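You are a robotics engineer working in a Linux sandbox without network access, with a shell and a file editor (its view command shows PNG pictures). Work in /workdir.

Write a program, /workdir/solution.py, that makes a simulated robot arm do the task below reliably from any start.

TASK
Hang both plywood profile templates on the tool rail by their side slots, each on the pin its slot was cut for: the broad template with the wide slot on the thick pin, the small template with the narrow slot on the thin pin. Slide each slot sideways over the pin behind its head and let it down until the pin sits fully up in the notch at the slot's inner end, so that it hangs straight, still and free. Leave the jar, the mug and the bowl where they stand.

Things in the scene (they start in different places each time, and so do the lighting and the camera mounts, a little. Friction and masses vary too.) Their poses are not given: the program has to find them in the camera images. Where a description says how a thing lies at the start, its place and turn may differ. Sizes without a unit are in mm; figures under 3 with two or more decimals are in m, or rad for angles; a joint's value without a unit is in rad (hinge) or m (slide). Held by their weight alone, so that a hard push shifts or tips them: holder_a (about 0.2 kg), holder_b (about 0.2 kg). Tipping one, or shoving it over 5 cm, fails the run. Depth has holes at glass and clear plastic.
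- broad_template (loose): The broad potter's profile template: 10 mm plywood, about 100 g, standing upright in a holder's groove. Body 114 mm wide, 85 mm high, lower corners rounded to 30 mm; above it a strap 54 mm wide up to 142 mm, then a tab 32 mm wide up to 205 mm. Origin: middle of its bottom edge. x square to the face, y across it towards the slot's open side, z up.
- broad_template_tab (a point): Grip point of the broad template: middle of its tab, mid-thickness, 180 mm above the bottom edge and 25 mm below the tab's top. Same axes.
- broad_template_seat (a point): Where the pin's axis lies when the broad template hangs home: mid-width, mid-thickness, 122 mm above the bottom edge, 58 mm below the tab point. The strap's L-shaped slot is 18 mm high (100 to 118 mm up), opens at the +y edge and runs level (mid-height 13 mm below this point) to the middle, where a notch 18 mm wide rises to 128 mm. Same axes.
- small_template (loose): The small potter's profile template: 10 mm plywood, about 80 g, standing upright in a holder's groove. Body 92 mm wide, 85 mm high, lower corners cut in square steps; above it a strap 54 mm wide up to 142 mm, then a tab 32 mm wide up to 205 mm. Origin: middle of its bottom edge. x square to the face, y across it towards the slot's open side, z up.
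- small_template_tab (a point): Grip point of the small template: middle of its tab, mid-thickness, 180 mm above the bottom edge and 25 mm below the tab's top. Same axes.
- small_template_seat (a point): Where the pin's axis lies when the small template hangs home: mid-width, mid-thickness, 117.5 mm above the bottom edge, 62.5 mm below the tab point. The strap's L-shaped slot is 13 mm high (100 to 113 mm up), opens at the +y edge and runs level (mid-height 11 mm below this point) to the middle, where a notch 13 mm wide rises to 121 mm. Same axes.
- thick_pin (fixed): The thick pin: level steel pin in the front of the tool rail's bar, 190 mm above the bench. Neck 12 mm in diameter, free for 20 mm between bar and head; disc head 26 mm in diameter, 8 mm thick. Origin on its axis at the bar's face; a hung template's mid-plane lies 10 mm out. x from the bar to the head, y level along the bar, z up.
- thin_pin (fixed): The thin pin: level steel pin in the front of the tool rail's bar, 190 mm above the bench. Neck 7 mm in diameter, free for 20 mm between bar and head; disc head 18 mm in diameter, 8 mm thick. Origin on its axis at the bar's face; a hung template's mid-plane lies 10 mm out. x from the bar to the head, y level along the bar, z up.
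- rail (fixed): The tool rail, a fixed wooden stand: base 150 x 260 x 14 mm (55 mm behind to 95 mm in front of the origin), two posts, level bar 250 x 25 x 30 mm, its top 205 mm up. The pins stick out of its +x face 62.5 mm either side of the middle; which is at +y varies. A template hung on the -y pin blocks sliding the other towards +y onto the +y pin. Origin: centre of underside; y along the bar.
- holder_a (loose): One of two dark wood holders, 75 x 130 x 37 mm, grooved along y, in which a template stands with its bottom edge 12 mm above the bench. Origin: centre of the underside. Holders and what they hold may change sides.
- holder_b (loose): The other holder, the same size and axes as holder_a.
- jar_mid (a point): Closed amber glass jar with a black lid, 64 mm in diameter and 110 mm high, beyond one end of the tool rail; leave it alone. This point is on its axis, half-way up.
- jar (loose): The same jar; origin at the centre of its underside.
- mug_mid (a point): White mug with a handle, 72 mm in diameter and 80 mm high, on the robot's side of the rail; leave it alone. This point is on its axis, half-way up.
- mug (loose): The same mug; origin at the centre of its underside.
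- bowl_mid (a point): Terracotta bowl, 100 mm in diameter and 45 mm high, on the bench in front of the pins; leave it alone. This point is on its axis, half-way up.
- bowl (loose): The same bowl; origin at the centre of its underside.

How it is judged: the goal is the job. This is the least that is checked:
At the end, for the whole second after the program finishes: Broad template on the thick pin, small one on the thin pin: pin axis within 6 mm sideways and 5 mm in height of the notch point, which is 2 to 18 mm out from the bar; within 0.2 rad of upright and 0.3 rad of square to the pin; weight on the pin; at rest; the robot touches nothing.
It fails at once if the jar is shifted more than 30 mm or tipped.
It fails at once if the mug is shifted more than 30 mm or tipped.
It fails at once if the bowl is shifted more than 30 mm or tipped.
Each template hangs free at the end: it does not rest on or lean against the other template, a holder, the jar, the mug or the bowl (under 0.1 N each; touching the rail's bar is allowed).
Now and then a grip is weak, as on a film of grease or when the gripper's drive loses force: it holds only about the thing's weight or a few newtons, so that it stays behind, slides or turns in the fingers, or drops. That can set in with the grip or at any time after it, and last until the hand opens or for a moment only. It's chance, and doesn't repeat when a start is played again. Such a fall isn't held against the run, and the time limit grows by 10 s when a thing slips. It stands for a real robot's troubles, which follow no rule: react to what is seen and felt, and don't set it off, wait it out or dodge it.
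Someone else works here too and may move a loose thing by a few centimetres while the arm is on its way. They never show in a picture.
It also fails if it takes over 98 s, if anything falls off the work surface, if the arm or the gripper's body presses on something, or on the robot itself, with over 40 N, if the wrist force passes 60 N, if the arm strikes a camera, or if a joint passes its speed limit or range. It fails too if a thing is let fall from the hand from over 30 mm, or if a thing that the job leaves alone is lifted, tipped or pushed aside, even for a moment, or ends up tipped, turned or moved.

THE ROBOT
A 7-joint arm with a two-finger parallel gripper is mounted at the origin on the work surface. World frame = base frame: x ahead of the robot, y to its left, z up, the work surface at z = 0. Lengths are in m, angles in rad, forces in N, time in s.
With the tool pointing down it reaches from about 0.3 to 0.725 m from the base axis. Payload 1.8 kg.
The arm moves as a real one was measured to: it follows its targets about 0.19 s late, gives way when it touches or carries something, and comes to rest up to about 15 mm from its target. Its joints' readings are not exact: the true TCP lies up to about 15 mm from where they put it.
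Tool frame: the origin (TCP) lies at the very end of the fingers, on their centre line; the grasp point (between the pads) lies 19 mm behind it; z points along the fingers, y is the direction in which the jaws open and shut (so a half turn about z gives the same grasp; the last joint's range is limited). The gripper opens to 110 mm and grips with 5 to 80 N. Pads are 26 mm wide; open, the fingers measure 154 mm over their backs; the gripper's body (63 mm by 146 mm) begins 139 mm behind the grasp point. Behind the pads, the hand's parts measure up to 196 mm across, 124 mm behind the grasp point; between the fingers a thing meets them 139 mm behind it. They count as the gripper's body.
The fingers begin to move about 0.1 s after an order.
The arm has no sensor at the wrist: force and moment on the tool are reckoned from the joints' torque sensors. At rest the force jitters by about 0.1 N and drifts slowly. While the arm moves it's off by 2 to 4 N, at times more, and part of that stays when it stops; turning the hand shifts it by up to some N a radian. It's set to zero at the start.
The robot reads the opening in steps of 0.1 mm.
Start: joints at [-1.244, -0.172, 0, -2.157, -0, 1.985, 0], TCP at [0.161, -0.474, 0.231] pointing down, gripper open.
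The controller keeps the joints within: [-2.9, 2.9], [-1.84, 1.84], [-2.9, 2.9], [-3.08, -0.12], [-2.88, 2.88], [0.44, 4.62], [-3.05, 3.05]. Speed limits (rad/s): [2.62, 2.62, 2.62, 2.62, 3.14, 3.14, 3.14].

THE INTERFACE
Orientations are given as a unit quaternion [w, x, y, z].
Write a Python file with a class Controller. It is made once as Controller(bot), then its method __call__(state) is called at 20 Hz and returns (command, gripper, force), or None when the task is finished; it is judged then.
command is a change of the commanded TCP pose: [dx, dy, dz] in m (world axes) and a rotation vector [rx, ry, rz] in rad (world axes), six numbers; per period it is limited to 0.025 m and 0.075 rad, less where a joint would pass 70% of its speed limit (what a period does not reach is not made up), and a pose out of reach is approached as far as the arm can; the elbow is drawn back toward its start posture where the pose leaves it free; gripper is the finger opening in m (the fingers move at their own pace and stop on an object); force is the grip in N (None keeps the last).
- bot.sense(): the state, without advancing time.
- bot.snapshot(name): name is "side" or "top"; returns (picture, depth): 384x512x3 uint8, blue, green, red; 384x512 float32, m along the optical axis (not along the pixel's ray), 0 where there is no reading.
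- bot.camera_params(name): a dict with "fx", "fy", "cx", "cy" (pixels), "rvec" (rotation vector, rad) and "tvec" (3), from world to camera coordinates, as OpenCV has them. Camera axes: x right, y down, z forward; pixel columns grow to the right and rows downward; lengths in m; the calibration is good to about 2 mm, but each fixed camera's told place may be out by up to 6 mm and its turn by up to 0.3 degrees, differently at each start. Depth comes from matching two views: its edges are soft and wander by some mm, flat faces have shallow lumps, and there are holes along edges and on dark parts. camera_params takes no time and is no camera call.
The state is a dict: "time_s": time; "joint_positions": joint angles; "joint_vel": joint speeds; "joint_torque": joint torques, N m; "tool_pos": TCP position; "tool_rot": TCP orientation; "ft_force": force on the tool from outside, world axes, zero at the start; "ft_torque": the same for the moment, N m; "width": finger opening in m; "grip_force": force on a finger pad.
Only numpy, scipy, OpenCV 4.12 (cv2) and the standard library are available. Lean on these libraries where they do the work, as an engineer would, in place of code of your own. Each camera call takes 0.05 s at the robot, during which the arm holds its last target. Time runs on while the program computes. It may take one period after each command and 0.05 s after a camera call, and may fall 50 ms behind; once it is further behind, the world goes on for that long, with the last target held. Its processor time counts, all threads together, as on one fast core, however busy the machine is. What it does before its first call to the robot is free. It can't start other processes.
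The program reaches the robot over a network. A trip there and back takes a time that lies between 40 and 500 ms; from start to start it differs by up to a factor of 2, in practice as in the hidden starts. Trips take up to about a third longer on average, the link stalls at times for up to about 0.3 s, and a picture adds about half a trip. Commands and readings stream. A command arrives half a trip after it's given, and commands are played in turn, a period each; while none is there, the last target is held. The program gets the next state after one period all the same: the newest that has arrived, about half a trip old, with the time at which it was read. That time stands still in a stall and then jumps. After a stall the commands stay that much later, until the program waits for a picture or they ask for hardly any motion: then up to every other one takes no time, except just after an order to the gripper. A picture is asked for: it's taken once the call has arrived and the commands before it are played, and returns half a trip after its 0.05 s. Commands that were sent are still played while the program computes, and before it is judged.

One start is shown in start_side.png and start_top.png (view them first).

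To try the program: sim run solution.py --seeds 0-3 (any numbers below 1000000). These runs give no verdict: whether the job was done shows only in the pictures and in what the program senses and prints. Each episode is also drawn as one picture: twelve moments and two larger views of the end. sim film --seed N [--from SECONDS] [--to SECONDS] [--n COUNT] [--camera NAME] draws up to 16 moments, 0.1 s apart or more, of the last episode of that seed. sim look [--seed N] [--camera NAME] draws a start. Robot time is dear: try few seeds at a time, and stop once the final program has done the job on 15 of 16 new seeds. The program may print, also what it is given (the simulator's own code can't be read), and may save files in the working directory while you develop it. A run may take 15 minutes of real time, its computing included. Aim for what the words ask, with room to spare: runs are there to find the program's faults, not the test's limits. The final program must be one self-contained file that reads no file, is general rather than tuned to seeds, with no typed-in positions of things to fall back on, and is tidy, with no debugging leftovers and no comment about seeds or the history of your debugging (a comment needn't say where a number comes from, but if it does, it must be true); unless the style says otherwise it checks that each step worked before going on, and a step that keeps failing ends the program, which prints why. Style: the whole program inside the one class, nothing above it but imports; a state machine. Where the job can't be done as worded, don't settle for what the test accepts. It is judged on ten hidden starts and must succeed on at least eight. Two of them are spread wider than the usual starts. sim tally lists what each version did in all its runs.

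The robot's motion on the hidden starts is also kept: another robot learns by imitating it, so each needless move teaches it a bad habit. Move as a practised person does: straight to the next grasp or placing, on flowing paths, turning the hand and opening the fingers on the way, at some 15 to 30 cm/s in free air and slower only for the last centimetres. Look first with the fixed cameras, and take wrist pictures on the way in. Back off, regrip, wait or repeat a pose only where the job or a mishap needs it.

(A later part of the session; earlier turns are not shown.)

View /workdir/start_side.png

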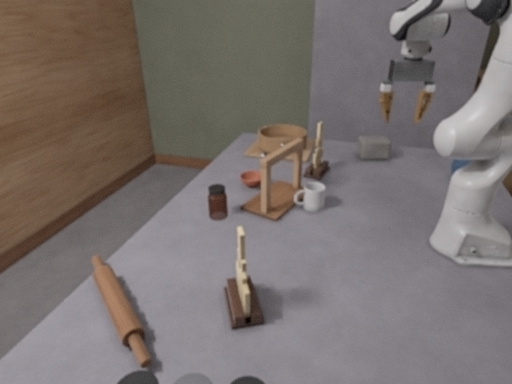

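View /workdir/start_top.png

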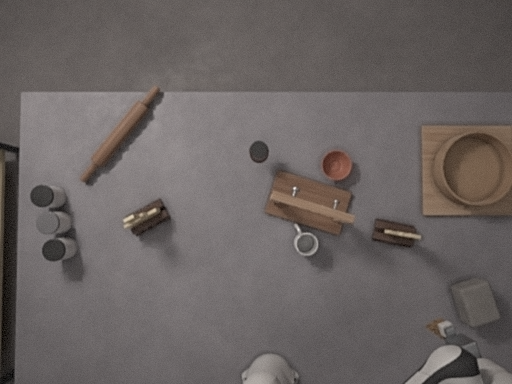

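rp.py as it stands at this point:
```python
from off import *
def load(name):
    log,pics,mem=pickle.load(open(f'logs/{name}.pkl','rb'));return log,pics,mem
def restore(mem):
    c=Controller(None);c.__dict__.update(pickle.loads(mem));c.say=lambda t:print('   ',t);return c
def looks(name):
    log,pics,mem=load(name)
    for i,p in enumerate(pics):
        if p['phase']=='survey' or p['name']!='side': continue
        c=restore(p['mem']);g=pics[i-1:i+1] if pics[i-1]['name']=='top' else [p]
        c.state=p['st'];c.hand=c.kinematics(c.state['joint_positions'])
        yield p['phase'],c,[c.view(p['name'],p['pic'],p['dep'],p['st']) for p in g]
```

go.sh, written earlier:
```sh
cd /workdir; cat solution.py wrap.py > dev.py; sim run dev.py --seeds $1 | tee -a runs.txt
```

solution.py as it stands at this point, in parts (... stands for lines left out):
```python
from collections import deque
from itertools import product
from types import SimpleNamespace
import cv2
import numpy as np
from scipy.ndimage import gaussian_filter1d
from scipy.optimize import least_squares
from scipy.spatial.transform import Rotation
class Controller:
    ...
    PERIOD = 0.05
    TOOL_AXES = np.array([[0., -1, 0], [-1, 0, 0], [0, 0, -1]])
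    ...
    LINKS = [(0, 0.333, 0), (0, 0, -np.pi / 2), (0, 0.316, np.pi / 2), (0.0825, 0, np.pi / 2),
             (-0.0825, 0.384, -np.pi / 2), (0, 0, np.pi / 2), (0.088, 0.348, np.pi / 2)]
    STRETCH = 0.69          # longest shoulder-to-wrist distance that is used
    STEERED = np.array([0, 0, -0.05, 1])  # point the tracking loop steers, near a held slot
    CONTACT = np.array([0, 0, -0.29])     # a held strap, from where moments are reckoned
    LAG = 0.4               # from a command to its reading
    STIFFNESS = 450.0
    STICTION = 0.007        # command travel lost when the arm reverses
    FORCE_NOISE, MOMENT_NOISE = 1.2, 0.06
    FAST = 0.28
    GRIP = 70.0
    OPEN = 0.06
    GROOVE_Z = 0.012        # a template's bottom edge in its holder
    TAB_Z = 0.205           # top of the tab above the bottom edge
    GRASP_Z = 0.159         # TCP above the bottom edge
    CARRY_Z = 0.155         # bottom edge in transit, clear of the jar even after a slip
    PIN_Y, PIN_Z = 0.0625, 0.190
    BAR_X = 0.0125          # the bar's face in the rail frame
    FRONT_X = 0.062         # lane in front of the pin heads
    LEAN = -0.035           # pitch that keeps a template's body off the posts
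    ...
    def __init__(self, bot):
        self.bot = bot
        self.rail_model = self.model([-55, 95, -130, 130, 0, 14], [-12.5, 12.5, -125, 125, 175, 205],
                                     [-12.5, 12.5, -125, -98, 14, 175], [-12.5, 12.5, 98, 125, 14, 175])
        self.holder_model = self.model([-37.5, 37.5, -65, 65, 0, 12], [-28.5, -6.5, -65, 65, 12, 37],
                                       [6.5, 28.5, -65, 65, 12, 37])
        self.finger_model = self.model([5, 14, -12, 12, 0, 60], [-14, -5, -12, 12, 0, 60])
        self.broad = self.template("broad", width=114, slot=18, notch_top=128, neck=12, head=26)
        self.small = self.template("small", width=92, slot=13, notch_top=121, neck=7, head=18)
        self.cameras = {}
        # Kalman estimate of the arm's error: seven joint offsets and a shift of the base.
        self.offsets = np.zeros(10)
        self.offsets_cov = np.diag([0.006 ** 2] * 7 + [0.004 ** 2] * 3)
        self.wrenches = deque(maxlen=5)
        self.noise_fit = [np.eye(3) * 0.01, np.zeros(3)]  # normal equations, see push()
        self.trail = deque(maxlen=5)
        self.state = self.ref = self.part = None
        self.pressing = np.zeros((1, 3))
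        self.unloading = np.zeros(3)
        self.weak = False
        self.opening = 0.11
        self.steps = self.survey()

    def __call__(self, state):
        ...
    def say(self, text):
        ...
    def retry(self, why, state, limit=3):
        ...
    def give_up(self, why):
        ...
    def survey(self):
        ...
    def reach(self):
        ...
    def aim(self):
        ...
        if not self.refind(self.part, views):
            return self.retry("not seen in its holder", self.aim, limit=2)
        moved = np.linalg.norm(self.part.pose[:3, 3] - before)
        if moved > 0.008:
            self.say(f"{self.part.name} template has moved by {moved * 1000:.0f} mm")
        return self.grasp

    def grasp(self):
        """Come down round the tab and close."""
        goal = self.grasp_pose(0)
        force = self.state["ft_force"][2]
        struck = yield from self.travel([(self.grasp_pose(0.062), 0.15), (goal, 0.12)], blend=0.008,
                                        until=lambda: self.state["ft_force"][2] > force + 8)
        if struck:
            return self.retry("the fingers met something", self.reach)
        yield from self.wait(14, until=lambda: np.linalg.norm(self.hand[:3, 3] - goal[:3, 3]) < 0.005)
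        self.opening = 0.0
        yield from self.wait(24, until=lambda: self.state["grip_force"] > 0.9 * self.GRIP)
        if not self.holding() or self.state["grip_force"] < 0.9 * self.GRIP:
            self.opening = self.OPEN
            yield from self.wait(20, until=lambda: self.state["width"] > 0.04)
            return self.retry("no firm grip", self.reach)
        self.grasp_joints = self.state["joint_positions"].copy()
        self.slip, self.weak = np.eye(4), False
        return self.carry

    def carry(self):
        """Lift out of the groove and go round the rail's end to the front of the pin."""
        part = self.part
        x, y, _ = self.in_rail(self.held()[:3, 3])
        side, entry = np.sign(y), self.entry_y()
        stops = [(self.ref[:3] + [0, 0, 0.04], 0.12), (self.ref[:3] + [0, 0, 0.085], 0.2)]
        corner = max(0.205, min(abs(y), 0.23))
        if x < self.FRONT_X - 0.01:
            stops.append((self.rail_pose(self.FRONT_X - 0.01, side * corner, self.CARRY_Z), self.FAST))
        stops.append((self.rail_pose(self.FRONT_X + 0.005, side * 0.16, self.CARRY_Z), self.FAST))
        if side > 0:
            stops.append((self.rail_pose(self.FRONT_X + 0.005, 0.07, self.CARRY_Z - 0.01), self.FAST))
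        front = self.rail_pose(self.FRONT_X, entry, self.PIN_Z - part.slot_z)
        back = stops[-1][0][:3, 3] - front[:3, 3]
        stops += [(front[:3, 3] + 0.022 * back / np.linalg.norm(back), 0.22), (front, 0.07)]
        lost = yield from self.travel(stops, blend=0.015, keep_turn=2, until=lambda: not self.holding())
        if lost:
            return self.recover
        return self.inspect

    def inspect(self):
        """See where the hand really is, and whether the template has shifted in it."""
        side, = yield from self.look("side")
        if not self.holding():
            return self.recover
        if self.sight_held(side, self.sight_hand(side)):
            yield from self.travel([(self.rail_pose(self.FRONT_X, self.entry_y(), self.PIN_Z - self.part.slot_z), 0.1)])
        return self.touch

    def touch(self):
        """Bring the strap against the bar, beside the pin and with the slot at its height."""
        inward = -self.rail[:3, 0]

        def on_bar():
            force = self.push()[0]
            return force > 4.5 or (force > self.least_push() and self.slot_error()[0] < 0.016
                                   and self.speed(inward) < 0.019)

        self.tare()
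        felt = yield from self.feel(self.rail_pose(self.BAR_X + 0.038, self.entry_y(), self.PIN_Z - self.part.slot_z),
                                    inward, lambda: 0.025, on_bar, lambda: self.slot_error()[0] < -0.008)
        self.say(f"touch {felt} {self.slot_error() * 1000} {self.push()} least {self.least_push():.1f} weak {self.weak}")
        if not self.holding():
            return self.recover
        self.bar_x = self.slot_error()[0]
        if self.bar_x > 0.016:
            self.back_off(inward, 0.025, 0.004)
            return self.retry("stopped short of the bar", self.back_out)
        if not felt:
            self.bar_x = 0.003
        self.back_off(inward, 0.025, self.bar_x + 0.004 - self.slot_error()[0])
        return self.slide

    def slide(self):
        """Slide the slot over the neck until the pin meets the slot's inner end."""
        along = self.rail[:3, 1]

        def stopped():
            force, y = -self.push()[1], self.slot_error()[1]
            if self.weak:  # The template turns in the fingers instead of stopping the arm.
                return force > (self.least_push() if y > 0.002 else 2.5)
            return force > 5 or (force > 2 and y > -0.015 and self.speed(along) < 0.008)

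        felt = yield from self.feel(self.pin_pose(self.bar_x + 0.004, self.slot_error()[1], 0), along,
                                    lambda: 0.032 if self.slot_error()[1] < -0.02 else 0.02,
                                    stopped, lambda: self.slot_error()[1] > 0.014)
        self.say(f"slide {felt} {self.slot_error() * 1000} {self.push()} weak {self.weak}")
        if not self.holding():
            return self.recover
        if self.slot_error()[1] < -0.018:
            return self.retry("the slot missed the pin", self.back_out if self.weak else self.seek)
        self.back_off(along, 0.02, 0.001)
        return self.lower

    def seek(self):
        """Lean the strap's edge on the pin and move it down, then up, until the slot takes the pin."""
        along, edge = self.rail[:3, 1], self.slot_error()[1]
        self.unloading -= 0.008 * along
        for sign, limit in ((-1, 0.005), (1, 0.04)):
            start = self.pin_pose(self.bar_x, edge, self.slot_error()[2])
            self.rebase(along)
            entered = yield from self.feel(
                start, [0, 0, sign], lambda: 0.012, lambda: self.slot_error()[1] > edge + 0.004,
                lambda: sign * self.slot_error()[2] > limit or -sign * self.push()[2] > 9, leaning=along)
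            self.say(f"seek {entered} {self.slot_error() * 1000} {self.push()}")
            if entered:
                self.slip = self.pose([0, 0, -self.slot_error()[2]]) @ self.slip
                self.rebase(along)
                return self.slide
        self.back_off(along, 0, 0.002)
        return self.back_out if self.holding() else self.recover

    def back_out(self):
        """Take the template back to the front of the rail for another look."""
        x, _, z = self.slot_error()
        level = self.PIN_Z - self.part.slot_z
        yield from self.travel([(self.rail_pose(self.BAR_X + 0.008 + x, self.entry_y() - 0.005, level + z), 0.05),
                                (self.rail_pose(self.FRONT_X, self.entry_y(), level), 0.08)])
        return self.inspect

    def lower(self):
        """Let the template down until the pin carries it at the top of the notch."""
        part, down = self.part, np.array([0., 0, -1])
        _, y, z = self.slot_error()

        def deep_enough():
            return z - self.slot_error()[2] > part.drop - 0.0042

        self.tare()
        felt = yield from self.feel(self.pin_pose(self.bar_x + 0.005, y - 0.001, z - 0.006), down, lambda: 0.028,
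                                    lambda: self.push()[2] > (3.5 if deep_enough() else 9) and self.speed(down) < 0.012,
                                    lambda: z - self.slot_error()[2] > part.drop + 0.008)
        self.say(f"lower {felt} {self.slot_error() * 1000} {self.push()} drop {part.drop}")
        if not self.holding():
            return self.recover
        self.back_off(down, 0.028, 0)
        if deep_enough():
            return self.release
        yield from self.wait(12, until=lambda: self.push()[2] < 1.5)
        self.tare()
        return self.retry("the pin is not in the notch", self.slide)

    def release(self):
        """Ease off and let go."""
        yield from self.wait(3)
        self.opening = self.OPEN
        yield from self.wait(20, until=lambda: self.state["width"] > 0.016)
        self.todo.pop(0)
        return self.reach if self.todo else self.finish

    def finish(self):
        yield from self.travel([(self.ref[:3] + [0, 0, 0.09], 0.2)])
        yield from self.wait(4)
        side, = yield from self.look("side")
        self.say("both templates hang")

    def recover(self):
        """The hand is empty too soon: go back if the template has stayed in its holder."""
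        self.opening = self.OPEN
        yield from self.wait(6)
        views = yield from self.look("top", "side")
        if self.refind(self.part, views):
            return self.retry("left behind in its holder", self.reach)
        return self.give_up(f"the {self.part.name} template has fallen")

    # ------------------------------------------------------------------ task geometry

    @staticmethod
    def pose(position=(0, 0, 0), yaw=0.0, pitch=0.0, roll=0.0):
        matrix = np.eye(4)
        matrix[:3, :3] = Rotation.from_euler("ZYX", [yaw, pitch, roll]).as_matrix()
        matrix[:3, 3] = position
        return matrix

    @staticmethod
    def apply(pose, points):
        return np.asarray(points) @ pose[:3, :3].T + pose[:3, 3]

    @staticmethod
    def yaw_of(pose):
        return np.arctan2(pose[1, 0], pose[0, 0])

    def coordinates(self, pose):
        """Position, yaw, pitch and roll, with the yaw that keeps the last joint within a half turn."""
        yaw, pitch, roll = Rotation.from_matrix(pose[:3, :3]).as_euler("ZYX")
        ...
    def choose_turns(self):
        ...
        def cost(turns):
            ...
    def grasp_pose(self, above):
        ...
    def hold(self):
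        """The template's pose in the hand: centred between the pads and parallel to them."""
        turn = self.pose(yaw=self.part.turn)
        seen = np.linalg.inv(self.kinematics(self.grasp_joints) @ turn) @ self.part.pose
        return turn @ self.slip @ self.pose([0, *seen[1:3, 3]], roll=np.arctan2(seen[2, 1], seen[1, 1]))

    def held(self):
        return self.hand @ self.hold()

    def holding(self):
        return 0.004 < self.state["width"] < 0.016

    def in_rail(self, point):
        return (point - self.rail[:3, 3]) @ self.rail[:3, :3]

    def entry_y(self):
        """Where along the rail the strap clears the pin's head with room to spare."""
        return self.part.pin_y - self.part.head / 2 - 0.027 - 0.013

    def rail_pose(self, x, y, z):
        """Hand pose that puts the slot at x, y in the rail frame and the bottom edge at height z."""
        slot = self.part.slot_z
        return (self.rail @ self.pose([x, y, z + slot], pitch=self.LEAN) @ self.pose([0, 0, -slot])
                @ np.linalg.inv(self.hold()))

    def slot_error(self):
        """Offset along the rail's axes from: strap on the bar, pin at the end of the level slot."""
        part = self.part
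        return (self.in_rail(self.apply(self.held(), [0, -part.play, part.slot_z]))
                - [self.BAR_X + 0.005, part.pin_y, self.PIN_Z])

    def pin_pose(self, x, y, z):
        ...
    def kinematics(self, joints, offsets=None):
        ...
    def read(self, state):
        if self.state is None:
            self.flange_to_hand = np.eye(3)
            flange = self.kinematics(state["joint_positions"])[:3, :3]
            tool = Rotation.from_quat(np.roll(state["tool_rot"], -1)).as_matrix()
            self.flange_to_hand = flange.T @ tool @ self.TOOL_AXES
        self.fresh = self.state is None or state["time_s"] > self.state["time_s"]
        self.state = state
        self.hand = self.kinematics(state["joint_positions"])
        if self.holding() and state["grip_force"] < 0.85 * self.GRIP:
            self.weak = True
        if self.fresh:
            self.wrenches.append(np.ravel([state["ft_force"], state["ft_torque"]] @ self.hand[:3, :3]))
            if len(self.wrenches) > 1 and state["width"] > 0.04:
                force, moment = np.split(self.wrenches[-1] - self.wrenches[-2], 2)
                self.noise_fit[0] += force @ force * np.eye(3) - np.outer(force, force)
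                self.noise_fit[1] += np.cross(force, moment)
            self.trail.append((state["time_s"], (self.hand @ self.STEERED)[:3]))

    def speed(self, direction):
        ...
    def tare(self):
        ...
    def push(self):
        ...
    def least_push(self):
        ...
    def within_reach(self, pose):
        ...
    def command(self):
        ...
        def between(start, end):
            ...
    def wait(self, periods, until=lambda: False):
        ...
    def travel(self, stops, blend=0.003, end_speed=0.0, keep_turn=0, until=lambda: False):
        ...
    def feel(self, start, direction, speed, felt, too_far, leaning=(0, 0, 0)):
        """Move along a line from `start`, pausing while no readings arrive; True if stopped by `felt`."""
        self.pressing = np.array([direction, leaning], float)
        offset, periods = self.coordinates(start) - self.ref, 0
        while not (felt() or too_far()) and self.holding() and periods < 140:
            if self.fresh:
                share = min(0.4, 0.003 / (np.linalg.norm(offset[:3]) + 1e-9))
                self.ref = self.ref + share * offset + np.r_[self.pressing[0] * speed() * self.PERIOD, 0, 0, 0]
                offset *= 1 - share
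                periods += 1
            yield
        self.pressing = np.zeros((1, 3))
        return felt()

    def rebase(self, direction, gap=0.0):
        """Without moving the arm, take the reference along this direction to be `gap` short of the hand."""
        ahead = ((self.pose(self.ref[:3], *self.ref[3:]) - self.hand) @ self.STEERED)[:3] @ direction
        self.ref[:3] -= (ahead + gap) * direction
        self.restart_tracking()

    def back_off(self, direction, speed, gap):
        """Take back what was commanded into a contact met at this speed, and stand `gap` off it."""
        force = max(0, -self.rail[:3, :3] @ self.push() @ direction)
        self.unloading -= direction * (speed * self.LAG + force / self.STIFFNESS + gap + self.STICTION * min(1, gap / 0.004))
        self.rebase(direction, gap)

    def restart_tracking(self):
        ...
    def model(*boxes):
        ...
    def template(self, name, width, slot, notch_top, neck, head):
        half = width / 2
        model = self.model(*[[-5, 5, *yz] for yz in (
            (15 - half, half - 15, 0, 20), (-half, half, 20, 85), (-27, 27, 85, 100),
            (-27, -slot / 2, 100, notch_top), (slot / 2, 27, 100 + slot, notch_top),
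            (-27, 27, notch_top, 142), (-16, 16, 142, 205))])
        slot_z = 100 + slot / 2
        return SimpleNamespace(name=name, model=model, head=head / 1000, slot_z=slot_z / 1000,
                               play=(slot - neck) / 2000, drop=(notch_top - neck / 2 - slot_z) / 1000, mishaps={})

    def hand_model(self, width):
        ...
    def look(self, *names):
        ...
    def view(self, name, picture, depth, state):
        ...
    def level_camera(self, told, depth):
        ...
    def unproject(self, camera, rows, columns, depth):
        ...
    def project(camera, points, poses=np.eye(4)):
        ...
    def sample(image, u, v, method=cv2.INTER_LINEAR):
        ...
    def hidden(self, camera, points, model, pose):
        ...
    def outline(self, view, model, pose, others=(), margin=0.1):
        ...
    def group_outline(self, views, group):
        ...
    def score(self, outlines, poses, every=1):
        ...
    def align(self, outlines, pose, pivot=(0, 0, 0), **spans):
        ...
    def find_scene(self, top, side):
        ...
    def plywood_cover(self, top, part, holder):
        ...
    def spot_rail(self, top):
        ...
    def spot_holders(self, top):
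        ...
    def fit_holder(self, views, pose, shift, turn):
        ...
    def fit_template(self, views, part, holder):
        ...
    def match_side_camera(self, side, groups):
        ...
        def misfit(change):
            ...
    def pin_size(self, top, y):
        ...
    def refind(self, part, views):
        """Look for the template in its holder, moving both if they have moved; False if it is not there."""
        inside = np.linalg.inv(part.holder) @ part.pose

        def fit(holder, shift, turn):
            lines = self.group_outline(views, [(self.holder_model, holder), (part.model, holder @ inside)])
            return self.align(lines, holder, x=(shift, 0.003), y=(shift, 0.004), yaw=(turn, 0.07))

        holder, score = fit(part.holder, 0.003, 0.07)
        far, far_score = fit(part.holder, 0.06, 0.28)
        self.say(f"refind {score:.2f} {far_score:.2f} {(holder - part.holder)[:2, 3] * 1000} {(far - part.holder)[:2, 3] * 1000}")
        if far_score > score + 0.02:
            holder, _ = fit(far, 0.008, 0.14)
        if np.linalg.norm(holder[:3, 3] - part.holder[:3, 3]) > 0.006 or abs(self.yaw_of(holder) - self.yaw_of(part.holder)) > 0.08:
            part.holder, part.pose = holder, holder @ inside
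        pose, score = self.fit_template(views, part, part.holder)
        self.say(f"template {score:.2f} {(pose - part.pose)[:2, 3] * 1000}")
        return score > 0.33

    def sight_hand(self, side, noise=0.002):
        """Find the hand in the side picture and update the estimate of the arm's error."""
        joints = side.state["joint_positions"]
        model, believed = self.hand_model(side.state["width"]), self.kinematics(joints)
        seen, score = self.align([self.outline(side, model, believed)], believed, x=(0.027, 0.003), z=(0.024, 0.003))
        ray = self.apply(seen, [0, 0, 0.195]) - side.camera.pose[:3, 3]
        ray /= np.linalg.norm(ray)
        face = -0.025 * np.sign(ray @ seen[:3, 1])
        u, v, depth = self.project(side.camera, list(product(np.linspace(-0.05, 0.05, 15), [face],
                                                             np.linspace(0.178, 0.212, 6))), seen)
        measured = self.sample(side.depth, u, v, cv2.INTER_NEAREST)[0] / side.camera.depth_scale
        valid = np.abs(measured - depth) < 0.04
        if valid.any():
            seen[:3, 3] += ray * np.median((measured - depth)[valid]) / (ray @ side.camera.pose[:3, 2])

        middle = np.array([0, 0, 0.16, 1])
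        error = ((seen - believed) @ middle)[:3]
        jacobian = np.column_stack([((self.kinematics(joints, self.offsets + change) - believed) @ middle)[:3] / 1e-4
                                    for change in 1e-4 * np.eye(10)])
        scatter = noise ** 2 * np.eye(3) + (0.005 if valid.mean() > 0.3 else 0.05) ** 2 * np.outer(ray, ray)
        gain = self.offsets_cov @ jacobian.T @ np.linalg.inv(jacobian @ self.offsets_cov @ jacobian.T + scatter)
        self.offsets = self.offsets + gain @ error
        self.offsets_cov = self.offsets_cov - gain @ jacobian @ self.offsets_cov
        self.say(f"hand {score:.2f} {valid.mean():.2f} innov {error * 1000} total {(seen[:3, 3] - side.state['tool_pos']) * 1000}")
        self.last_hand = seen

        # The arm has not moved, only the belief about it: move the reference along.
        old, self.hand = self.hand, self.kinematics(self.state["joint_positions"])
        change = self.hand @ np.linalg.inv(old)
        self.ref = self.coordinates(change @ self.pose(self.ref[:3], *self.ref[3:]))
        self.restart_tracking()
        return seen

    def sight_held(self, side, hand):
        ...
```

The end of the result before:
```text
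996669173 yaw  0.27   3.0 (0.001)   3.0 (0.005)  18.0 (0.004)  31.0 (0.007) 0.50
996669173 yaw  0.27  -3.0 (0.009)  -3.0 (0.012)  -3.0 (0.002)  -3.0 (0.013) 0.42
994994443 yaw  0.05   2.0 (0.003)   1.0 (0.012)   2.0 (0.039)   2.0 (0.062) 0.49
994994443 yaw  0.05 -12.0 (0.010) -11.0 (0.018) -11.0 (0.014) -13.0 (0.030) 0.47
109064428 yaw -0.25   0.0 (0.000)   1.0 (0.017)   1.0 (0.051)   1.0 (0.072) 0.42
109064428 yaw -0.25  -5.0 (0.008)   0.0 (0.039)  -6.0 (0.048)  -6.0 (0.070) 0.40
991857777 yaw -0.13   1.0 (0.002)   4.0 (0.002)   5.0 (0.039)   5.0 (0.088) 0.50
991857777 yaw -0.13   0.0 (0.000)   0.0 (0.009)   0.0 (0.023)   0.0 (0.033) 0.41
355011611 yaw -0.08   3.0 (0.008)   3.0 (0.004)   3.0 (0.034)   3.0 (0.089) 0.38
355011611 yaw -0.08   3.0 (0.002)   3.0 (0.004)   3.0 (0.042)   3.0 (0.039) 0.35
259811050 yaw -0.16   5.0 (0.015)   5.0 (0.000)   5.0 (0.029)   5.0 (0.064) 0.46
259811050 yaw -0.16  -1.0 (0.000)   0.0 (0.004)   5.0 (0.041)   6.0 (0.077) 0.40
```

```bash
cd /workdir; cat > ev.py <<'E'
from rp import *
import warnings;warnings.simplefilter('ignore')
np.set_printoptions(precision=1,floatmode='fixed',sign=' ')
for n in sys.argv[1:]:
  log,pics,mem=load(n);N=[p['n'] for p in pics if p['name']=='side' and p['phase']!='survey']
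  for k,(ph,c,V) in zip(N,looks(n)):
    c.say=lambda t:None;v=V[-1]
    if ph=='inspect':
        ev=[next(l for l in log[k:] if l['phase']==q) for q in('slide','lower','release')];o=[]
        for upd in(0,1):
            if upd: c.sight_hand(v)
            e=[]
            for i,l in enumerate(ev): c.hand=c.kinematics(l['joint_positions']);e.append(c.slot_error()[i]+(i==2)*c.part.drop)
            o.append(np.array(e)*1e3)
        print(n,*o)
    for q in (c.broad,c.small):
        if ph in('finish','aim'):
            p=c.rail@c.pose([.0205,q.pin_y,.19-q.slot_z-q.drop])
            u,w,d=c.project(v.camera,[[0,0,z] for z in np.arange(.15,.2,.005)],p)
            m=c.sample(v.nearest,u,w,cv2.INTER_NEAREST)[0]-d;raw=c.sample(v.depth,u,w,cv2.INTER_NEAREST)[0]
            L=[c.outline(v,q.model,p,[(c.rail_model,c.rail)],.2)];f,s=c.align(L,p,x=(.005,.001),z=(.015,.002))
            print('      ',ph,'hung' if q not in c.todo else '    ','%.2f'%s,(f-p)[[0,2],3]*1e3,(m*1e3).astype(int),(raw==0).sum())
E
sed -i 's/if q not in c.todo/if q.name not in [t.name for t in c.todo]/' ev.py; python3 ev.py 996669173 994994443 109064428 991857777 355011611 259811050
```

```text
       aim      0.41 [-3.2 18.8] [  426   419   358   296   298  7890   663   665   668   698   712] 5
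       aim      0.43 [-1.4 -9.6] [ 580  582  529  531  533  535  557  561  564  584  616] 11
996669173 [ 3.9 20.0 -4.1] [ 3.5 20.2 -4.1]
       aim hung 0.45 [-2.3 12.8] [-385 -385 -384 -383 -382 -380 -378 -378 -377 -378 -381] 0
       aim      0.00 [ -6.1 -18.8] [-517 -515 -521 -520 -519 -519 -519 -517 -516 -514 -514] 1
996669173 [  0.2 -10.7  -0.4] [ -1.0 -10.2  -0.4]
       finish hung 0.45 [-2.7 16.9] [    1     7     6    21    24    26  7892  7894  7897  7899  7901] 11
       finish hung 0.50 [-0.7  3.6] [   12  7771  7773  7775  7778  7780    58    60    63    65    70] 8
       aim      0.33 [ -4.8 -11.4] [-301 -302 -302 -300 -299 -300 -298 -298 -296 -294 -292] 0
       aim      0.57 [  6.4  11.2] [-425 -422 -423 -421 -420 -418 -417 -415 -426 -426 -427] 0
994994443 [ 3.1 -1.1 -0.1] [ 4.1 -0.9 -0.2]
       aim hung 0.46 [ 1.0 -0.5] [-2  0 -8 -7 -6 -6 -7 -5 -3  1  3] 2
       aim      0.27 [ -5.2 -17.9] [ 522  524  526  527  529  531  537  548  718  720  747] 2
994994443 [ 2.4 -1.4 -0.3] [ 3.4 -0.6 -0.3]
       finish hung 0.47 [ 1.0  0.5] [ -3  -2 -10  -8  -7  -5  -6  -4  -2   0   2] 5
       finish hung 0.46 [-0.2 -3.9] [   12  7824  7826  7828     2     4     6     8  7838  7840  7842] 9
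       aim      0.26 [  4.1 -10.2] [ 392  395  417  440  463  545  570  575  581  583  604] 2
       aim      0.30 [-4.6 -0.6] [ 568  585  626  648  670  681  690  717  723  753  767] 1
109064428 [ 7.0  0.2 -0.0] [ 7.9  0.3  0.1]
       aim      0.32 [  6.2 -10.8] [ 362  392  428  553  556  560  562  564 -480 -485 -485] 7
       aim hung 0.51 [-0.2  3.1] [-374 -375 -373 -372 -371 -370 -368 -366 -364 -362 -360] 2
109064428 [ 3.3 16.3 -2.2] [ 3.5 16.3 -2.2]
       finish hung 0.42 [ 4.0  1.7] [-10 -15 -12 -21 -19 -17 -14 -14 -12 -10   5] 2
       finish hung 0.43 [ 1.7  1.9] [-21 -19 -19 -16 -17 -14 -14 -14 -11 -10  -8] 0
       aim      0.50 [-6.3 13.2] [-296 -294 -293 -293 -292 -292 -291 -293 -291 -293 -292] 0
       aim      0.37 [  6.3 -18.4] [  605   612   645   671   682   735   744   836  7763  7766  7768] 6
991857777 [ 4.4 -3.7 -0.1] [ 6.5 -2.9 -0.4]
       aim hung 0.49 [ 1.3 -1.6] [-11 -11  -9 -13 -11 -15 -13 -15 -13 -11  -1] 3
       aim      0.34 [ -1.6 -16.8] [  590   614   649   675   699   748   764  1418  1420  1422  1424] 7
991857777 [43.0 19.9 -9.6] [44.0 20.6 -9.6]
       finish hung 0.45 [-0.2 -1.0] [-14 -14 -12 -12  -9 -11 -11  -9  -7  -5   0] 2
       finish hung 0.35 [  1.7 -17.7] [  573   575   621   638   678   698   759  1939  1929  1896  1898] 4
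       aim      0.30 [-6.4  3.2] [ 518  549  558  588  592  620  637  662  677  703  742] 1
       aim      0.45 [  6.4  12.0] [-413 -415 -413 -414 -413 -412 -412 -410 -408 -405 -408] 0
355011611 [ 8.0  0.6 -0.2] [ 8.6  1.0 -0.3]
       aim hung 0.46 [ 3.7  3.0] [-23 -21 -19 -17 -15 -22 -21 -20 -18 -16 -14] 4
       aim      0.32 [ 2.7 -6.8] [ 375  569  603  657  676  712  726  749  754  788  813] 1
355011611 [ 7.7  1.0 -0.4] [ 7.6  1.0 -0.4]
       finish hung 0.44 [ 3.8  2.3] [-22 -21 -21 -23 -21 -23 -22 -22 -20 -18 -12] 1
       finish hung 0.37 [ 6.4  3.6] [-13 -18 -16 -14 -15 -15 -13 -11  -9  -7  -5] 10
       aim      0.37 [-3.5 13.2] [ 561  563  565  579  593 -447 -453 -459 -458 -458 -456] 7
       aim      0.36 [-6.3 -3.5] [ 537  549  551 -117 -114 -112  -79  674  687  704  707] 10
259811050 [ 6.1 -1.2  0.1] [ 7.0 -0.3 -0.2]
       aim      0.30 [-2.4 -0.2] [ 538  565  573  607  618  650  677  703  729  762  782] 0
       aim hung 0.46 [ 1.4 -0.8] [-22 -23 -21 -24 -24 -23 -23 -21 -18 -16 -12] 0
259811050 [ 4.8  2.8 -0.2] [ 4.8  2.8 -0.2]
       finish hung 0.44 [-0.2 -0.1] [-17 -15 -19 -17 -21 -19 -16 -12 -10  -8  -1] 1
       finish hung 0.44 [ 1.1 -0.2] [-21 -23 -28 -26 -24 -24 -23 -26 -23 -21  -9] 0
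```

```bash
cd /workdir; python3 - <<'E'
s=open('solution.py').read()
a=s.index("    def grasp(self)");b=s.index("    # ------------------------------------------------------------------ task geometry")
s=s[:a]+'''    def grasp(self):
        """Come down round the tab and close."""
        goal = self.grasp_pose(0)
        force = self.state["ft_force"][2]
        struck = yield from self.travel([(self.grasp_pose(0.064), 0.15), (goal, 0.12)], blend=0.008,
                                        until=lambda: self.state["ft_force"][2] > force + 8)
        if struck:
            return self.retry("the fingers met something", self.reach)
        yield from self.wait(14, until=lambda: np.linalg.norm(self.hand[:3, 3] - goal[:3, 3]) < 0.006)
        if (yield from self.close()):
            return self.carry
        yield from self.open(self.OPEN)
        return self.retry("no firm grip", self.reach)

    def carry(self):
        """Lift out of the groove and go round the rail's end to the front of the pin."""
        x, y, _ = self.in_rail(self.held()[:3, 3])
        side = np.sign(y)
        stops = [(self.ref[:3] + [0, 0, 0.04], 0.12), (self.ref[:3] + [0, 0, 0.085], 0.2)]
        if x < self.FRONT_X - 0.01:
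            stops.append((self.rail_pose(self.FRONT_X - 0.01, side * np.clip(abs(y), 0.21, 0.23), self.CARRY_Z), self.FAST))
        stops.append((self.rail_pose(self.FRONT_X + 0.005, side * 0.165, self.CARRY_Z), self.FAST))
        if side > 0:
            stops.append((self.rail_pose(self.FRONT_X + 0.005, 0.07, self.CARRY_Z - 0.01), self.FAST))
        front = self.entry_pose(self.FRONT_X)
        back = stops[-1][0][:3, 3] - front[:3, 3]
        stops += [(front[:3, 3] + 0.022 * back / np.linalg.norm(back), 0.22), (front, 0.07)]
        if (yield from self.travel(stops, blend=0.015, end_speed=0.03, keep_turn=2, until=lambda: not self.holding())):
            return self.recover
        return self.touch if self.firm() else self.retry("the grip is weak", self.regrip)

    def touch(self):
        """Bring the strap against the bar, beside the pin and with the slot at its height."""
        inward = -self.rail[:3, 0]

        def on_bar():
            force, x = self.push()[0], self.slot_error()[0]
            if x > 0.035:
                self.tare()
                return False
            return force > 5 or (force > self.least_push() and x < 0.018 and self.speed(inward) < 0.019)

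        self.tare()
        felt = yield from self.feel(self.entry_pose(self.BAR_X + 0.04), inward, lambda: 0.025, on_bar,
                                    lambda: self.slot_error()[0] < -0.008 or not self.firm())
        self.say(f"touch {felt} {self.slot_error() * 1000} {self.push()} least {self.least_push():.1f}")
        self.bar_x = self.slot_error()[0]
        self.back_off(inward, 0.025, 0.004)
        if not self.firm():
            return self.retry("the grip is weak", self.regrip)
        if not felt or self.bar_x > 0.018:
            self.part.room += 0.006
            return self.retry("the strap did not reach the bar", self.regrip)
        return self.slide

    def slide(self):
        """Slide the slot over the neck until the pin meets the slot's inner end."""
        along = self.rail[:3, 1]

        def stopped():
            force, y = -self.push()[1], self.slot_error()[1]
            if not self.firm():  # The template would turn in the fingers instead of stopping the arm.
                return y < -0.026 or (y > 0 and force > self.least_push())
            return force > 5 or (force > 2 and y > -0.015 and self.speed(along) < 0.008)

        felt = yield from self.feel(self.pin_pose(self.bar_x + 0.004, self.slot_error()[1], 0), along,
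                                    lambda: 0.032 if self.slot_error()[1] < -0.02 else 0.02, stopped,
                                    lambda: self.slot_error()[1] > (0.025 if self.firm() else 0.012))
        self.say(f"slide {felt} {self.slot_error() * 1000} {self.push()} firm {self.firm()}")
        self.back_off(along, 0.02, 0.001)
        if self.slot_error()[1] < -0.02 or (self.firm() and not felt):
            return self.retry("the slot missed the pin" if self.firm() else "the grip is weak", self.regrip)
        return self.lower

    def lower(self):
        """Let the template down until the pin carries it at the top of the notch."""
        part, down = self.part, np.array([0., 0, -1])
        _, y, z = self.slot_error()

        def deep_enough():
            return z - self.slot_error()[2] > part.drop - 0.0042

        self.tare()
        felt = yield from self.feel(self.pin_pose(self.bar_x + 0.005, y - 0.001, z - 0.006), down, lambda: 0.028,
                                    lambda: self.push()[2] > (3.5 if deep_enough() else 9) and self.speed(down) < 0.012,
                                    lambda: z - self.slot_error()[2] > part.drop + 0.008)
        self.say(f"lower {felt} {self.slot_error() * 1000} {self.push()} drop {part.drop} firm {self.firm()}")
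        self.back_off(down, 0.028, 0)
        if not self.holding() or (deep_enough() and (felt or not self.firm())):
            return self.release
        yield from self.travel([(self.pin_pose(self.bar_x + 0.004, y, z), 0.05)])
        yield from self.wait(20, until=lambda: self.slot_error()[2] > z - 0.002)
        self.tare()
        return self.retry("the pin is not in the notch", self.slide if felt else self.regrip)

    def release(self):
        """Let go, once the load is off the fingers."""
        yield from self.wait(3)
        yield from self.open(self.OPEN)
        self.todo.pop(0)
        return self.reach if self.todo else self.finish

    def finish(self):
        """Withdraw upward and check that both templates are on the rail."""
        yield from self.travel([(self.ref[:3] + [0, 0, 0.09], 0.2)])
        side, = yield from self.look("side")
        for part in (self.broad, self.small):
            if self.absent(side, self.hung_pose(part)):
                return self.give_up(f"the {part.name} template is not on its pin")
        self.say("both templates hang")

    def regrip(self):
        """Stand the template on the rail's base and grip it anew, which undoes a slip in the fingers."""
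        down = np.array([0., 0, -1])
        x, y, z = self.in_rail(self.held()[:3, 3])
        stand_y = max(self.entry_y(), -0.095)

        def standing(height):
            return self.rail @ self.pose([self.STAND_X, stand_y, height]) @ np.linalg.inv(self.hold())

        stops = [(standing(z), 0.12)]
        if self.slot_error()[1] > -0.05:
            stops.insert(0, (self.pin_pose(self.slot_error()[0] + 0.002, -0.055, self.slot_error()[2]), 0.05))
        yield from self.travel(stops, end_speed=0.03, until=lambda: not self.holding())
        self.tare()
        yield from self.feel(standing(z - 0.015), down, lambda: 0.04 if self.held()[2, 3] > 0.035 else 0.02,
                             lambda: self.push()[2] > 5 and self.speed(down) < 0.012,
                             lambda: self.held()[2, 3] < self.BASE_Z)
        self.say(f"stand {self.in_rail(self.held()[:3, 3]) * 1000} {self.push()}")
        if not self.holding():
            return self.recover
        self.back_off(down, 0.02, 0)
        x, y, z = self.in_rail(self.held()[:3, 3])
        self.part.pose = self.rail @ self.pose([x, y, self.BASE_Z])
        yield from self.wait(3)
        yield from self.open(0.03)
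        if z > self.BASE_Z + 0.005:
            yield from self.travel([(self.grasp_pose(0), 0.08)])
            yield from self.wait(8)
        if not (yield from self.close()):
            return self.give_up(f"cannot grip the {self.part.name} template again")
        yield from self.travel([(self.ref[:3] + [0, 0, 0.03], 0.12), (self.entry_pose(self.FRONT_X), 0.1)],
                               blend=0.008, end_speed=0.03, until=lambda: not self.holding())
        return self.touch

    def recover(self):
        """The hand is empty too soon: go back if the template has stayed in its holder."""
        yield from self.open(self.OPEN)
        views = yield from self.look("top", "side")
        if self.refind(self.part, views):
            return self.retry("left behind in its holder", self.reach)
        return self.give_up(f"the {self.part.name} template has fallen")

    # ------------------------------------------------------------------ gripper

    def holding(self):
        return 0.003 < self.state["width"] < 0.016

    def firm(self):
        return self.holding() and self.state["grip_force"] > 0.85 * self.GRIP

    def open(self, width):
        self.opening = width
        yield from self.wait(24, until=lambda: self.state["width"] > 0.02)

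    def close(self):
        """Close on the tab, afresh if the grip is weak; True once it is firm."""
        for attempt in range(3):
            if attempt:
                yield from self.open(0.03)
            self.opening = 0.0
            yield from self.wait(30, until=lambda: self.state["width"] < 0.012)
            yield from self.wait(5, until=self.firm)
            self.grasp_joints = self.state["joint_positions"].copy()
            if self.firm() or not self.holding():
                break
        return self.firm()

'''+s[b:]
s=s.replace('''    def holding(self):
        return 0.004 < self.state["width"] < 0.016

''','')
s=s.replace("turn @ self.slip @ self.pose","turn @ self.pose").replace("        self.weak = False\n","").replace('''        if self.holding() and state["grip_force"] < 0.85 * self.GRIP:
            self.weak = True
''','')
s=s.replace("self.part.head / 2 - 0.027 - 0.013","self.part.head / 2 - 0.027 - self.part.room").replace("mishaps={})","\n                               room=0.015, mishaps={})").replace(", \n",",\n")
s=s.replace('''    def slot_error(self)''','''    def entry_pose(self, x):
        return self.rail_pose(x, self.entry_y(), self.PIN_Z - self.part.slot_z)

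    def hung_pose(self, part):
        return self.rail @ self.pose([self.BAR_X + 0.008, part.pin_y, self.PIN_Z - part.slot_z - part.drop])

    def slot_error(self)''')
s=s.replace("    LEAN =","    STAND_X, BASE_Z = 0.07, 0.014  # where a template can stand on the rail's base\n    LEAN =")
s=s.replace('''        while not (felt() or too_far()) and self.holding() and periods < 140:
''','''        while not (felt() or too_far()) and self.holding() and periods < 140 and self.lead(direction) < 0.05:
''').replace('''        ahead = ((self.pose(self.ref[:3], *self.ref[3:]) - self.hand) @ self.STEERED)[:3] @ direction
        self.ref[:3] -= (ahead + gap) * direction
        self.restart_tracking()
''','XX')
a=s.index("    def rebase(");b=s.index("    def back_off")
s=s[:a]+'''    def lead(self, direction):
        """How far the reference is ahead of the hand."""
        return ((self.pose(self.ref[:3], *self.ref[3:]) - self.hand) @ self.STEERED)[:3] @ direction

'''+s[b:]
s=s.replace("        self.rebase(direction, gap)\n","        self.ref[:3] -= (self.lead(direction) + gap) * direction\n        self.restart_tracking()\n")
s=s[:s.index("        return seen\n\n    def sight_held")]
s=s.replace("        self.finger_model = self.model([5, 14, -12, 12, 0, 60], [-14, -5, -12, 12, 0, 60])\n","")
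s=s.replace("        return score > 0.33\n",'''        return score > 0.3 and not self.absent(views[1], pose)

    def absent(self, side, pose):
        """Whether the side camera sees far past where the tab of a template at this pose would be."""
        u, v, depth = self.project(side.camera, [[0, 0, z] for z in np.linspace(0.15, 0.2, 11)], pose)
        beyond = self.sample(side.nearest, u, v, cv2.INTER_NEAREST)[0] > depth + 0.1
        return np.mean(beyond & (self.sample(side.depth, u, v, cv2.INTER_NEAREST)[0] > 0)) > 0.4
''')
open('solution.py','w').write(s)
E
cat > gs.py <<'E'
from rp import *
import re
txt=open('runs.txt').read();L=re.findall(r'seed (\d+): .*?LOG /workdir/logs/(\d+)',txt,re.S)[-int(sys.argv[1]):]
for s,n in L:
    log,_,_=load(n);w=[(l['time_s'],l['phase'],l['grip_force'],l['width']) for l in log if l['open']==0 and l['grip_force']<60 and l['phase'] not in('grasp',)]
    ev=[];
    for x in w:
        if ev and x[0]-ev[-1][-1][0]<.6: ev[-1].append(x)
        else: ev.append([x])
    print(s,n,['%.1f-%.1f %s-%s F%.0f w%.1f'%(e[0][0],e[-1][0],e[0][1],e[-1][1],np.median([x[2] for x in e]),e[-1][3]*1e3) for e in ev])
E
sh go.sh 4,5,8-13 | grep -v 'drawn\|hand 0'; python3 gs.py 8
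```

```text
seed 4: ran (30.34 s, 0.35 s of it while the program computed)
  peaks (forces smoothed over 0.04 s; joint_speed as a share of its limit): {'wrist_N': 7.94, 'joint_speed': 0.47}
  printed:
    LOG /workdir/logs/479270434.pkl
      0.6 s  id margin 75
      3.1 s  refind 0.46 0.46 [2.7  3.23] [2.7  3.23]
      3.1 s  template 0.46 [-2.21 -2.65]
      9.5 s  touch True [  7.75 -60.56   1.99] [ 1.57 -0.16  0.87] least 1.0
     12.2 s  slide True [11.92  0.23 -0.48] [ 0.29 -2.23 -0.82] firm True
     13.2 s  lower True [  8.9   -5.69 -10.97] [-1.68  2.43  6.07] drop 0.011 firm True
     16.9 s  refind 0.52 0.52 [-0.14  0.53] [-0.14  0.53]
     16.9 s  template 0.56 [-0.03  0.13]
     24.1 s  touch True [  2.69 -55.9    0.5 ] [1.68 0.81 0.76] least 1.0
     26.2 s  slide True [12.98 -5.07 -1.89] [-1.28 -2.77  0.31] firm True
     27.1 s  lower True [  3.74 -10.32 -13.33] [0.72 3.31 5.24] drop 0.013 firm True
     28.9 s  both templates hang
seed 5: ran (31.49 s, 0.53 s of it while the program computed)
  peaks (forces smoothed over 0.04 s; joint_speed as a share of its limit): {'wrist_N': 7.03, 'joint_speed': 0.47}
  printed:
    LOG /workdir/logs/500484597.pkl
      0.5 s  id margin 35
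      4.7 s  refind 0.53 0.53 [-0.42  0.49] [-0.42  0.49]
      4.7 s  template 0.59 [-0.05  0.72]
     11.3 s  touch True [  3.71 -56.62   0.49] [2.31 0.42 0.3 ] least 2.1
     13.4 s  slide True [ 9.62 -4.38 -1.58] [-0.53 -2.98 -0.86] firm True
     14.3 s  lower True [  4.47 -10.13 -12.89] [0.02 2.23 5.66] drop 0.013 firm True
     17.8 s  refind 0.46 0.46 [ 1.47 -0.95] [ 1.47 -0.95]
     17.8 s  template 0.41 [ 0.52 -2.14]
     17.8 s  small template: not seen in its holder
     18.6 s  refind 0.45 0.45 [ 1.35 -1.46] [ 1.35 -1.46]
     18.6 s  template 0.41 [-0.16  0.67]
     24.7 s  touch True [  2.6  -54.77   0.68] [ 2.27 -0.21  0.87] least 2.1
     27.5 s  slide True [9.54 9.14 0.45] [-1.08 -2.97 -0.83] firm True
     28.4 s  lower True [  3.59   2.99 -11.25] [1.51 2.56 5.8 ] drop 0.011 firm True
     30.1 s  both templates hang
seed 8: ran (29.88 s, 0.42 s of it while the program computed)
  peaks (forces smoothed over 0.04 s; joint_speed as a share of its limit): {'wrist_N': 7.5, 'joint_speed': 0.26}
  printed:
    LOG /workdir/logs/617500057.pkl
      0.5 s  id margin -18
      2.7 s  refind 0.53 0.53 [0.24 0.2 ] [0.24 0.2 ]
      2.7 s  template 0.56 [ -1.15 -23.67]
      8.9 s  touch True [  7.84 -57.07   1.96] [ 1.44 -0.35 -0.03] least 1.0
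     12.2 s  slide True [14.54 20.11  0.91] [-0.38 -3.15 -1.14] firm True
     13.2 s  lower True [ 10.15  14.82 -11.35] [-1.33  1.54  4.89] drop 0.011 firm True
     16.5 s  refind 0.49 0.49 [0. 0.] [0. 0.]
     16.5 s  template 0.52 [ 0.01 -0.02]
     23.5 s  touch True [  3.14 -56.2    1.  ] [ 1.55  0.59 -1.96] least 1.0
     25.9 s  slide True [12.64 -4.17  1.69] [-0.28 -3.35 -2.2 ] firm True
     26.8 s  lower True [  4.03 -10.4  -13.24] [-0.76  3.16  4.93] drop 0.013 firm True
     28.5 s  both templates hang
seed 9: ran (31.97 s, 0.31 s of it while the program computed)
  peaks (forces smoothed over 0.04 s; joint_speed as a share of its limit): {'wrist_N': 8.84, 'joint_speed': 0.43}
  printed:
    LOG /workdir/logs/479578460.pkl
      0.6 s  id margin -46
      5.2 s  refind 0.50 0.50 [ 0.01 -0.58] [ 0.01 -0.58]
      5.2 s  template 0.55 [ 0.04 -3.21]
     12.1 s  touch True [  1.92 -51.72   1.41] [ 1.75  0.54 -0.28] least 1.0
     14.0 s  slide True [10.84 -7.2  -2.3 ] [ 0.66 -3.24 -1.1 ] firm True
     14.9 s  lower True [  5.1  -11.12 -10.88] [-1.82  2.86  6.63] drop 0.011 firm True
     18.7 s  refind 0.46 0.46 [ 0.62 -0.04] [ 0.62 -0.04]
     18.7 s  template 0.48 [  3.37 -11.77]
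     25.0 s  touch True [ -0.41 -59.48   0.75] [ 1.87  0.34 -0.25] least 1.0
     27.6 s  slide True [ 5.7  -1.08  2.97] [ 0.86 -3.96 -0.52] firm True
     28.7 s  lower True [  0.79  -7.38 -13.2 ] [-1.02  3.9   4.89] drop 0.013 firm True
     30.6 s  both templates hang
seed 10: ran (32.59 s, 0.33 s of it while the program computed)
  peaks (forces smoothed over 0.04 s; joint_speed as a share of its limit): {'wrist_N': 7.8, 'joint_speed': 0.46}
  printed:
    LOG /workdir/logs/331993386.pkl
      0.4 s  id margin -61
      3.3 s  refind 0.46 0.46 [1.05 1.87] [1.05 1.87]
      3.3 s  template 0.46 [ 0.17 -3.05]
      8.9 s  touch True [ 10.26 -58.16   1.4 ] [ 1.18 -0.61  0.4 ] least 1.0
     11.7 s  slide True [15.25  3.69 -0.1 ] [-0.05 -2.32  0.28] firm True
     12.5 s  lower True [ 14.4   -3.02 -10.83] [-1.78  1.89  5.79] drop 0.011 firm True
     15.5 s  refind 0.45 0.45 [-0.13  1.45] [-0.13  1.45]
     15.5 s  template 0.50 [-0.04 -0.49]
     20.6 s  broad template: the grip is weak
     23.2 s  stand [ 69.61 -95.4   13.89] [-0.21 -0.02  2.42]
     26.4 s  touch True [  6.09 -56.9   -0.79] [ 1.79 -0.12 -1.38] least 1.0
     28.7 s  slide True [12.95 -3.94 -1.37] [ 0.44 -2.14  0.19] firm True
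     29.6 s  lower True [  6.7   -8.97 -13.7 ] [-2.    2.08  5.01] drop 0.013 firm True
     31.2 s  both templates hang
seed 11: ran (29.99 s, 0.31 s of it while the program computed)
  peaks (forces smoothed over 0.04 s; joint_speed as a share of its limit): {'wrist_N': 11.65, 'joint_speed': 0.35}
  printed:
    LOG /workdir/logs/280637922.pkl
      0.5 s  id margin 55
      4.8 s  refind 0.47 0.47 [-0.44 -0.24] [-0.44 -0.24]
      4.8 s  template 0.49 [-0.03 -0.19]
     10.7 s  touch True [  8.47 -53.41   1.52] [ 2.04 -0.82 -0.51] least 1.0
     13.0 s  slide True [12.98 -1.72 -0.03] [-0.11 -4.24 -0.17] firm True
     13.9 s  lower True [ 13.22  -8.03 -11.24] [-1.05  1.84  3.6 ] drop 0.011 firm True
     17.5 s  refind 0.48 0.48 [ 0.16 -1.07] [ 0.16 -1.07]
     17.5 s  template 0.48 [-0.49 -5.24]
     23.1 s  touch True [  7.28 -58.84   1.85] [ 2.18 -0.43 -0.85] least 1.0
     25.8 s  slide True [10.8   3.79  0.09] [-0.8  -3.22  3.62] firm True
     26.9 s  lower True [ 16.57  -0.06 -13.42] [-1.28  0.37  4.  ] drop 0.013 firm True
     28.6 s  both templates hang
seed 12: ran (30.39 s, 0.31 s of it while the program computed)
  peaks (forces smoothed over 0.04 s; joint_speed as a share of its limit): {'wrist_N': 9.74, 'joint_speed': 0.46}
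  printed:
    LOG /workdir/logs/192839660.pkl
      0.6 s  id margin 83
      4.8 s  refind 0.47 0.47 [0.28 0.83] [0.28 0.83]
      4.8 s  template 0.53 [0.08 0.14]
     11.1 s  touch True [  5.73 -54.35   1.05] [ 1.46 -0.33 -0.31] least 1.0
     13.1 s  slide True [12.55 -6.89 -0.39] [ 0.3  -3.07  0.87] firm True
     13.9 s  lower True [  6.48 -10.66  -8.73] [-1.83  3.27  5.68] drop 0.011 firm True
     17.5 s  refind 0.49 0.49 [ 0.57 -0.6 ] [ 0.57 -0.6 ]
     17.5 s  template 0.50 [-0.43 -3.09]
     23.4 s  touch True [  5.81 -58.86   1.86] [1.02 0.22 0.76] least 1.0
     26.2 s  slide True [14.49  2.75  0.8 ] [-0.22 -2.03 -0.28] firm True
     27.2 s  lower True [  6.55  -2.95 -13.35] [0.13 2.09 3.87] drop 0.013 firm True
     29.0 s  both templates hang
seed 13: ran (31.72 s, 0.38 s of it while the program computed)
  peaks (forces smoothed over 0.04 s; joint_speed as a share of its limit): {'wrist_N': 11.45, 'joint_speed': 0.29}
  printed:
    LOG /workdir/logs/344359551.pkl
      0.6 s  id margin -69
      5.2 s  refind 0.48 0.48 [-0.1  -0.38] [-0.1  -0.38]
      5.2 s  template 0.53 [-0.04  0.09]
     11.7 s  touch True [  4.47 -55.59   1.61] [ 1.47  0.6  -0.32] least 1.0
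     14.2 s  slide True [ 9.87 -2.28 -0.58] [ 0.65 -3.9  -0.45] firm True
     15.2 s  lower True [  9.31  -6.68 -13.36] [-2.5   3.38  5.37] drop 0.013 firm True
     18.8 s  refind 0.42 0.42 [ 0.91 -1.15] [ 0.91 -1.15]
     18.8 s  template 0.41 [  2.68 -13.46]
     24.7 s  touch True [  2.31 -55.4    2.88] [ 1.9   0.9  -1.09] least 1.0
     27.1 s  slide True [11.61 -2.44 -2.89] [-0.44 -3.84  0.51] firm True
     28.2 s  lower True [  6.07  -7.05 -11.48] [-1.24  2.96  8.  ] drop 0.011 firm True
     30.3 s  both templates hang
8 run
4 479270434 []
5 500484597 []
8 617500057 []
9 479578460 []
10 331993386 ['17.4-24.0 carry-regrip F16 w13.2']
11 280637922 []
12 192839660 ['6.7-7.0 carry-carry F2 w8.5']
13 344359551 []
```

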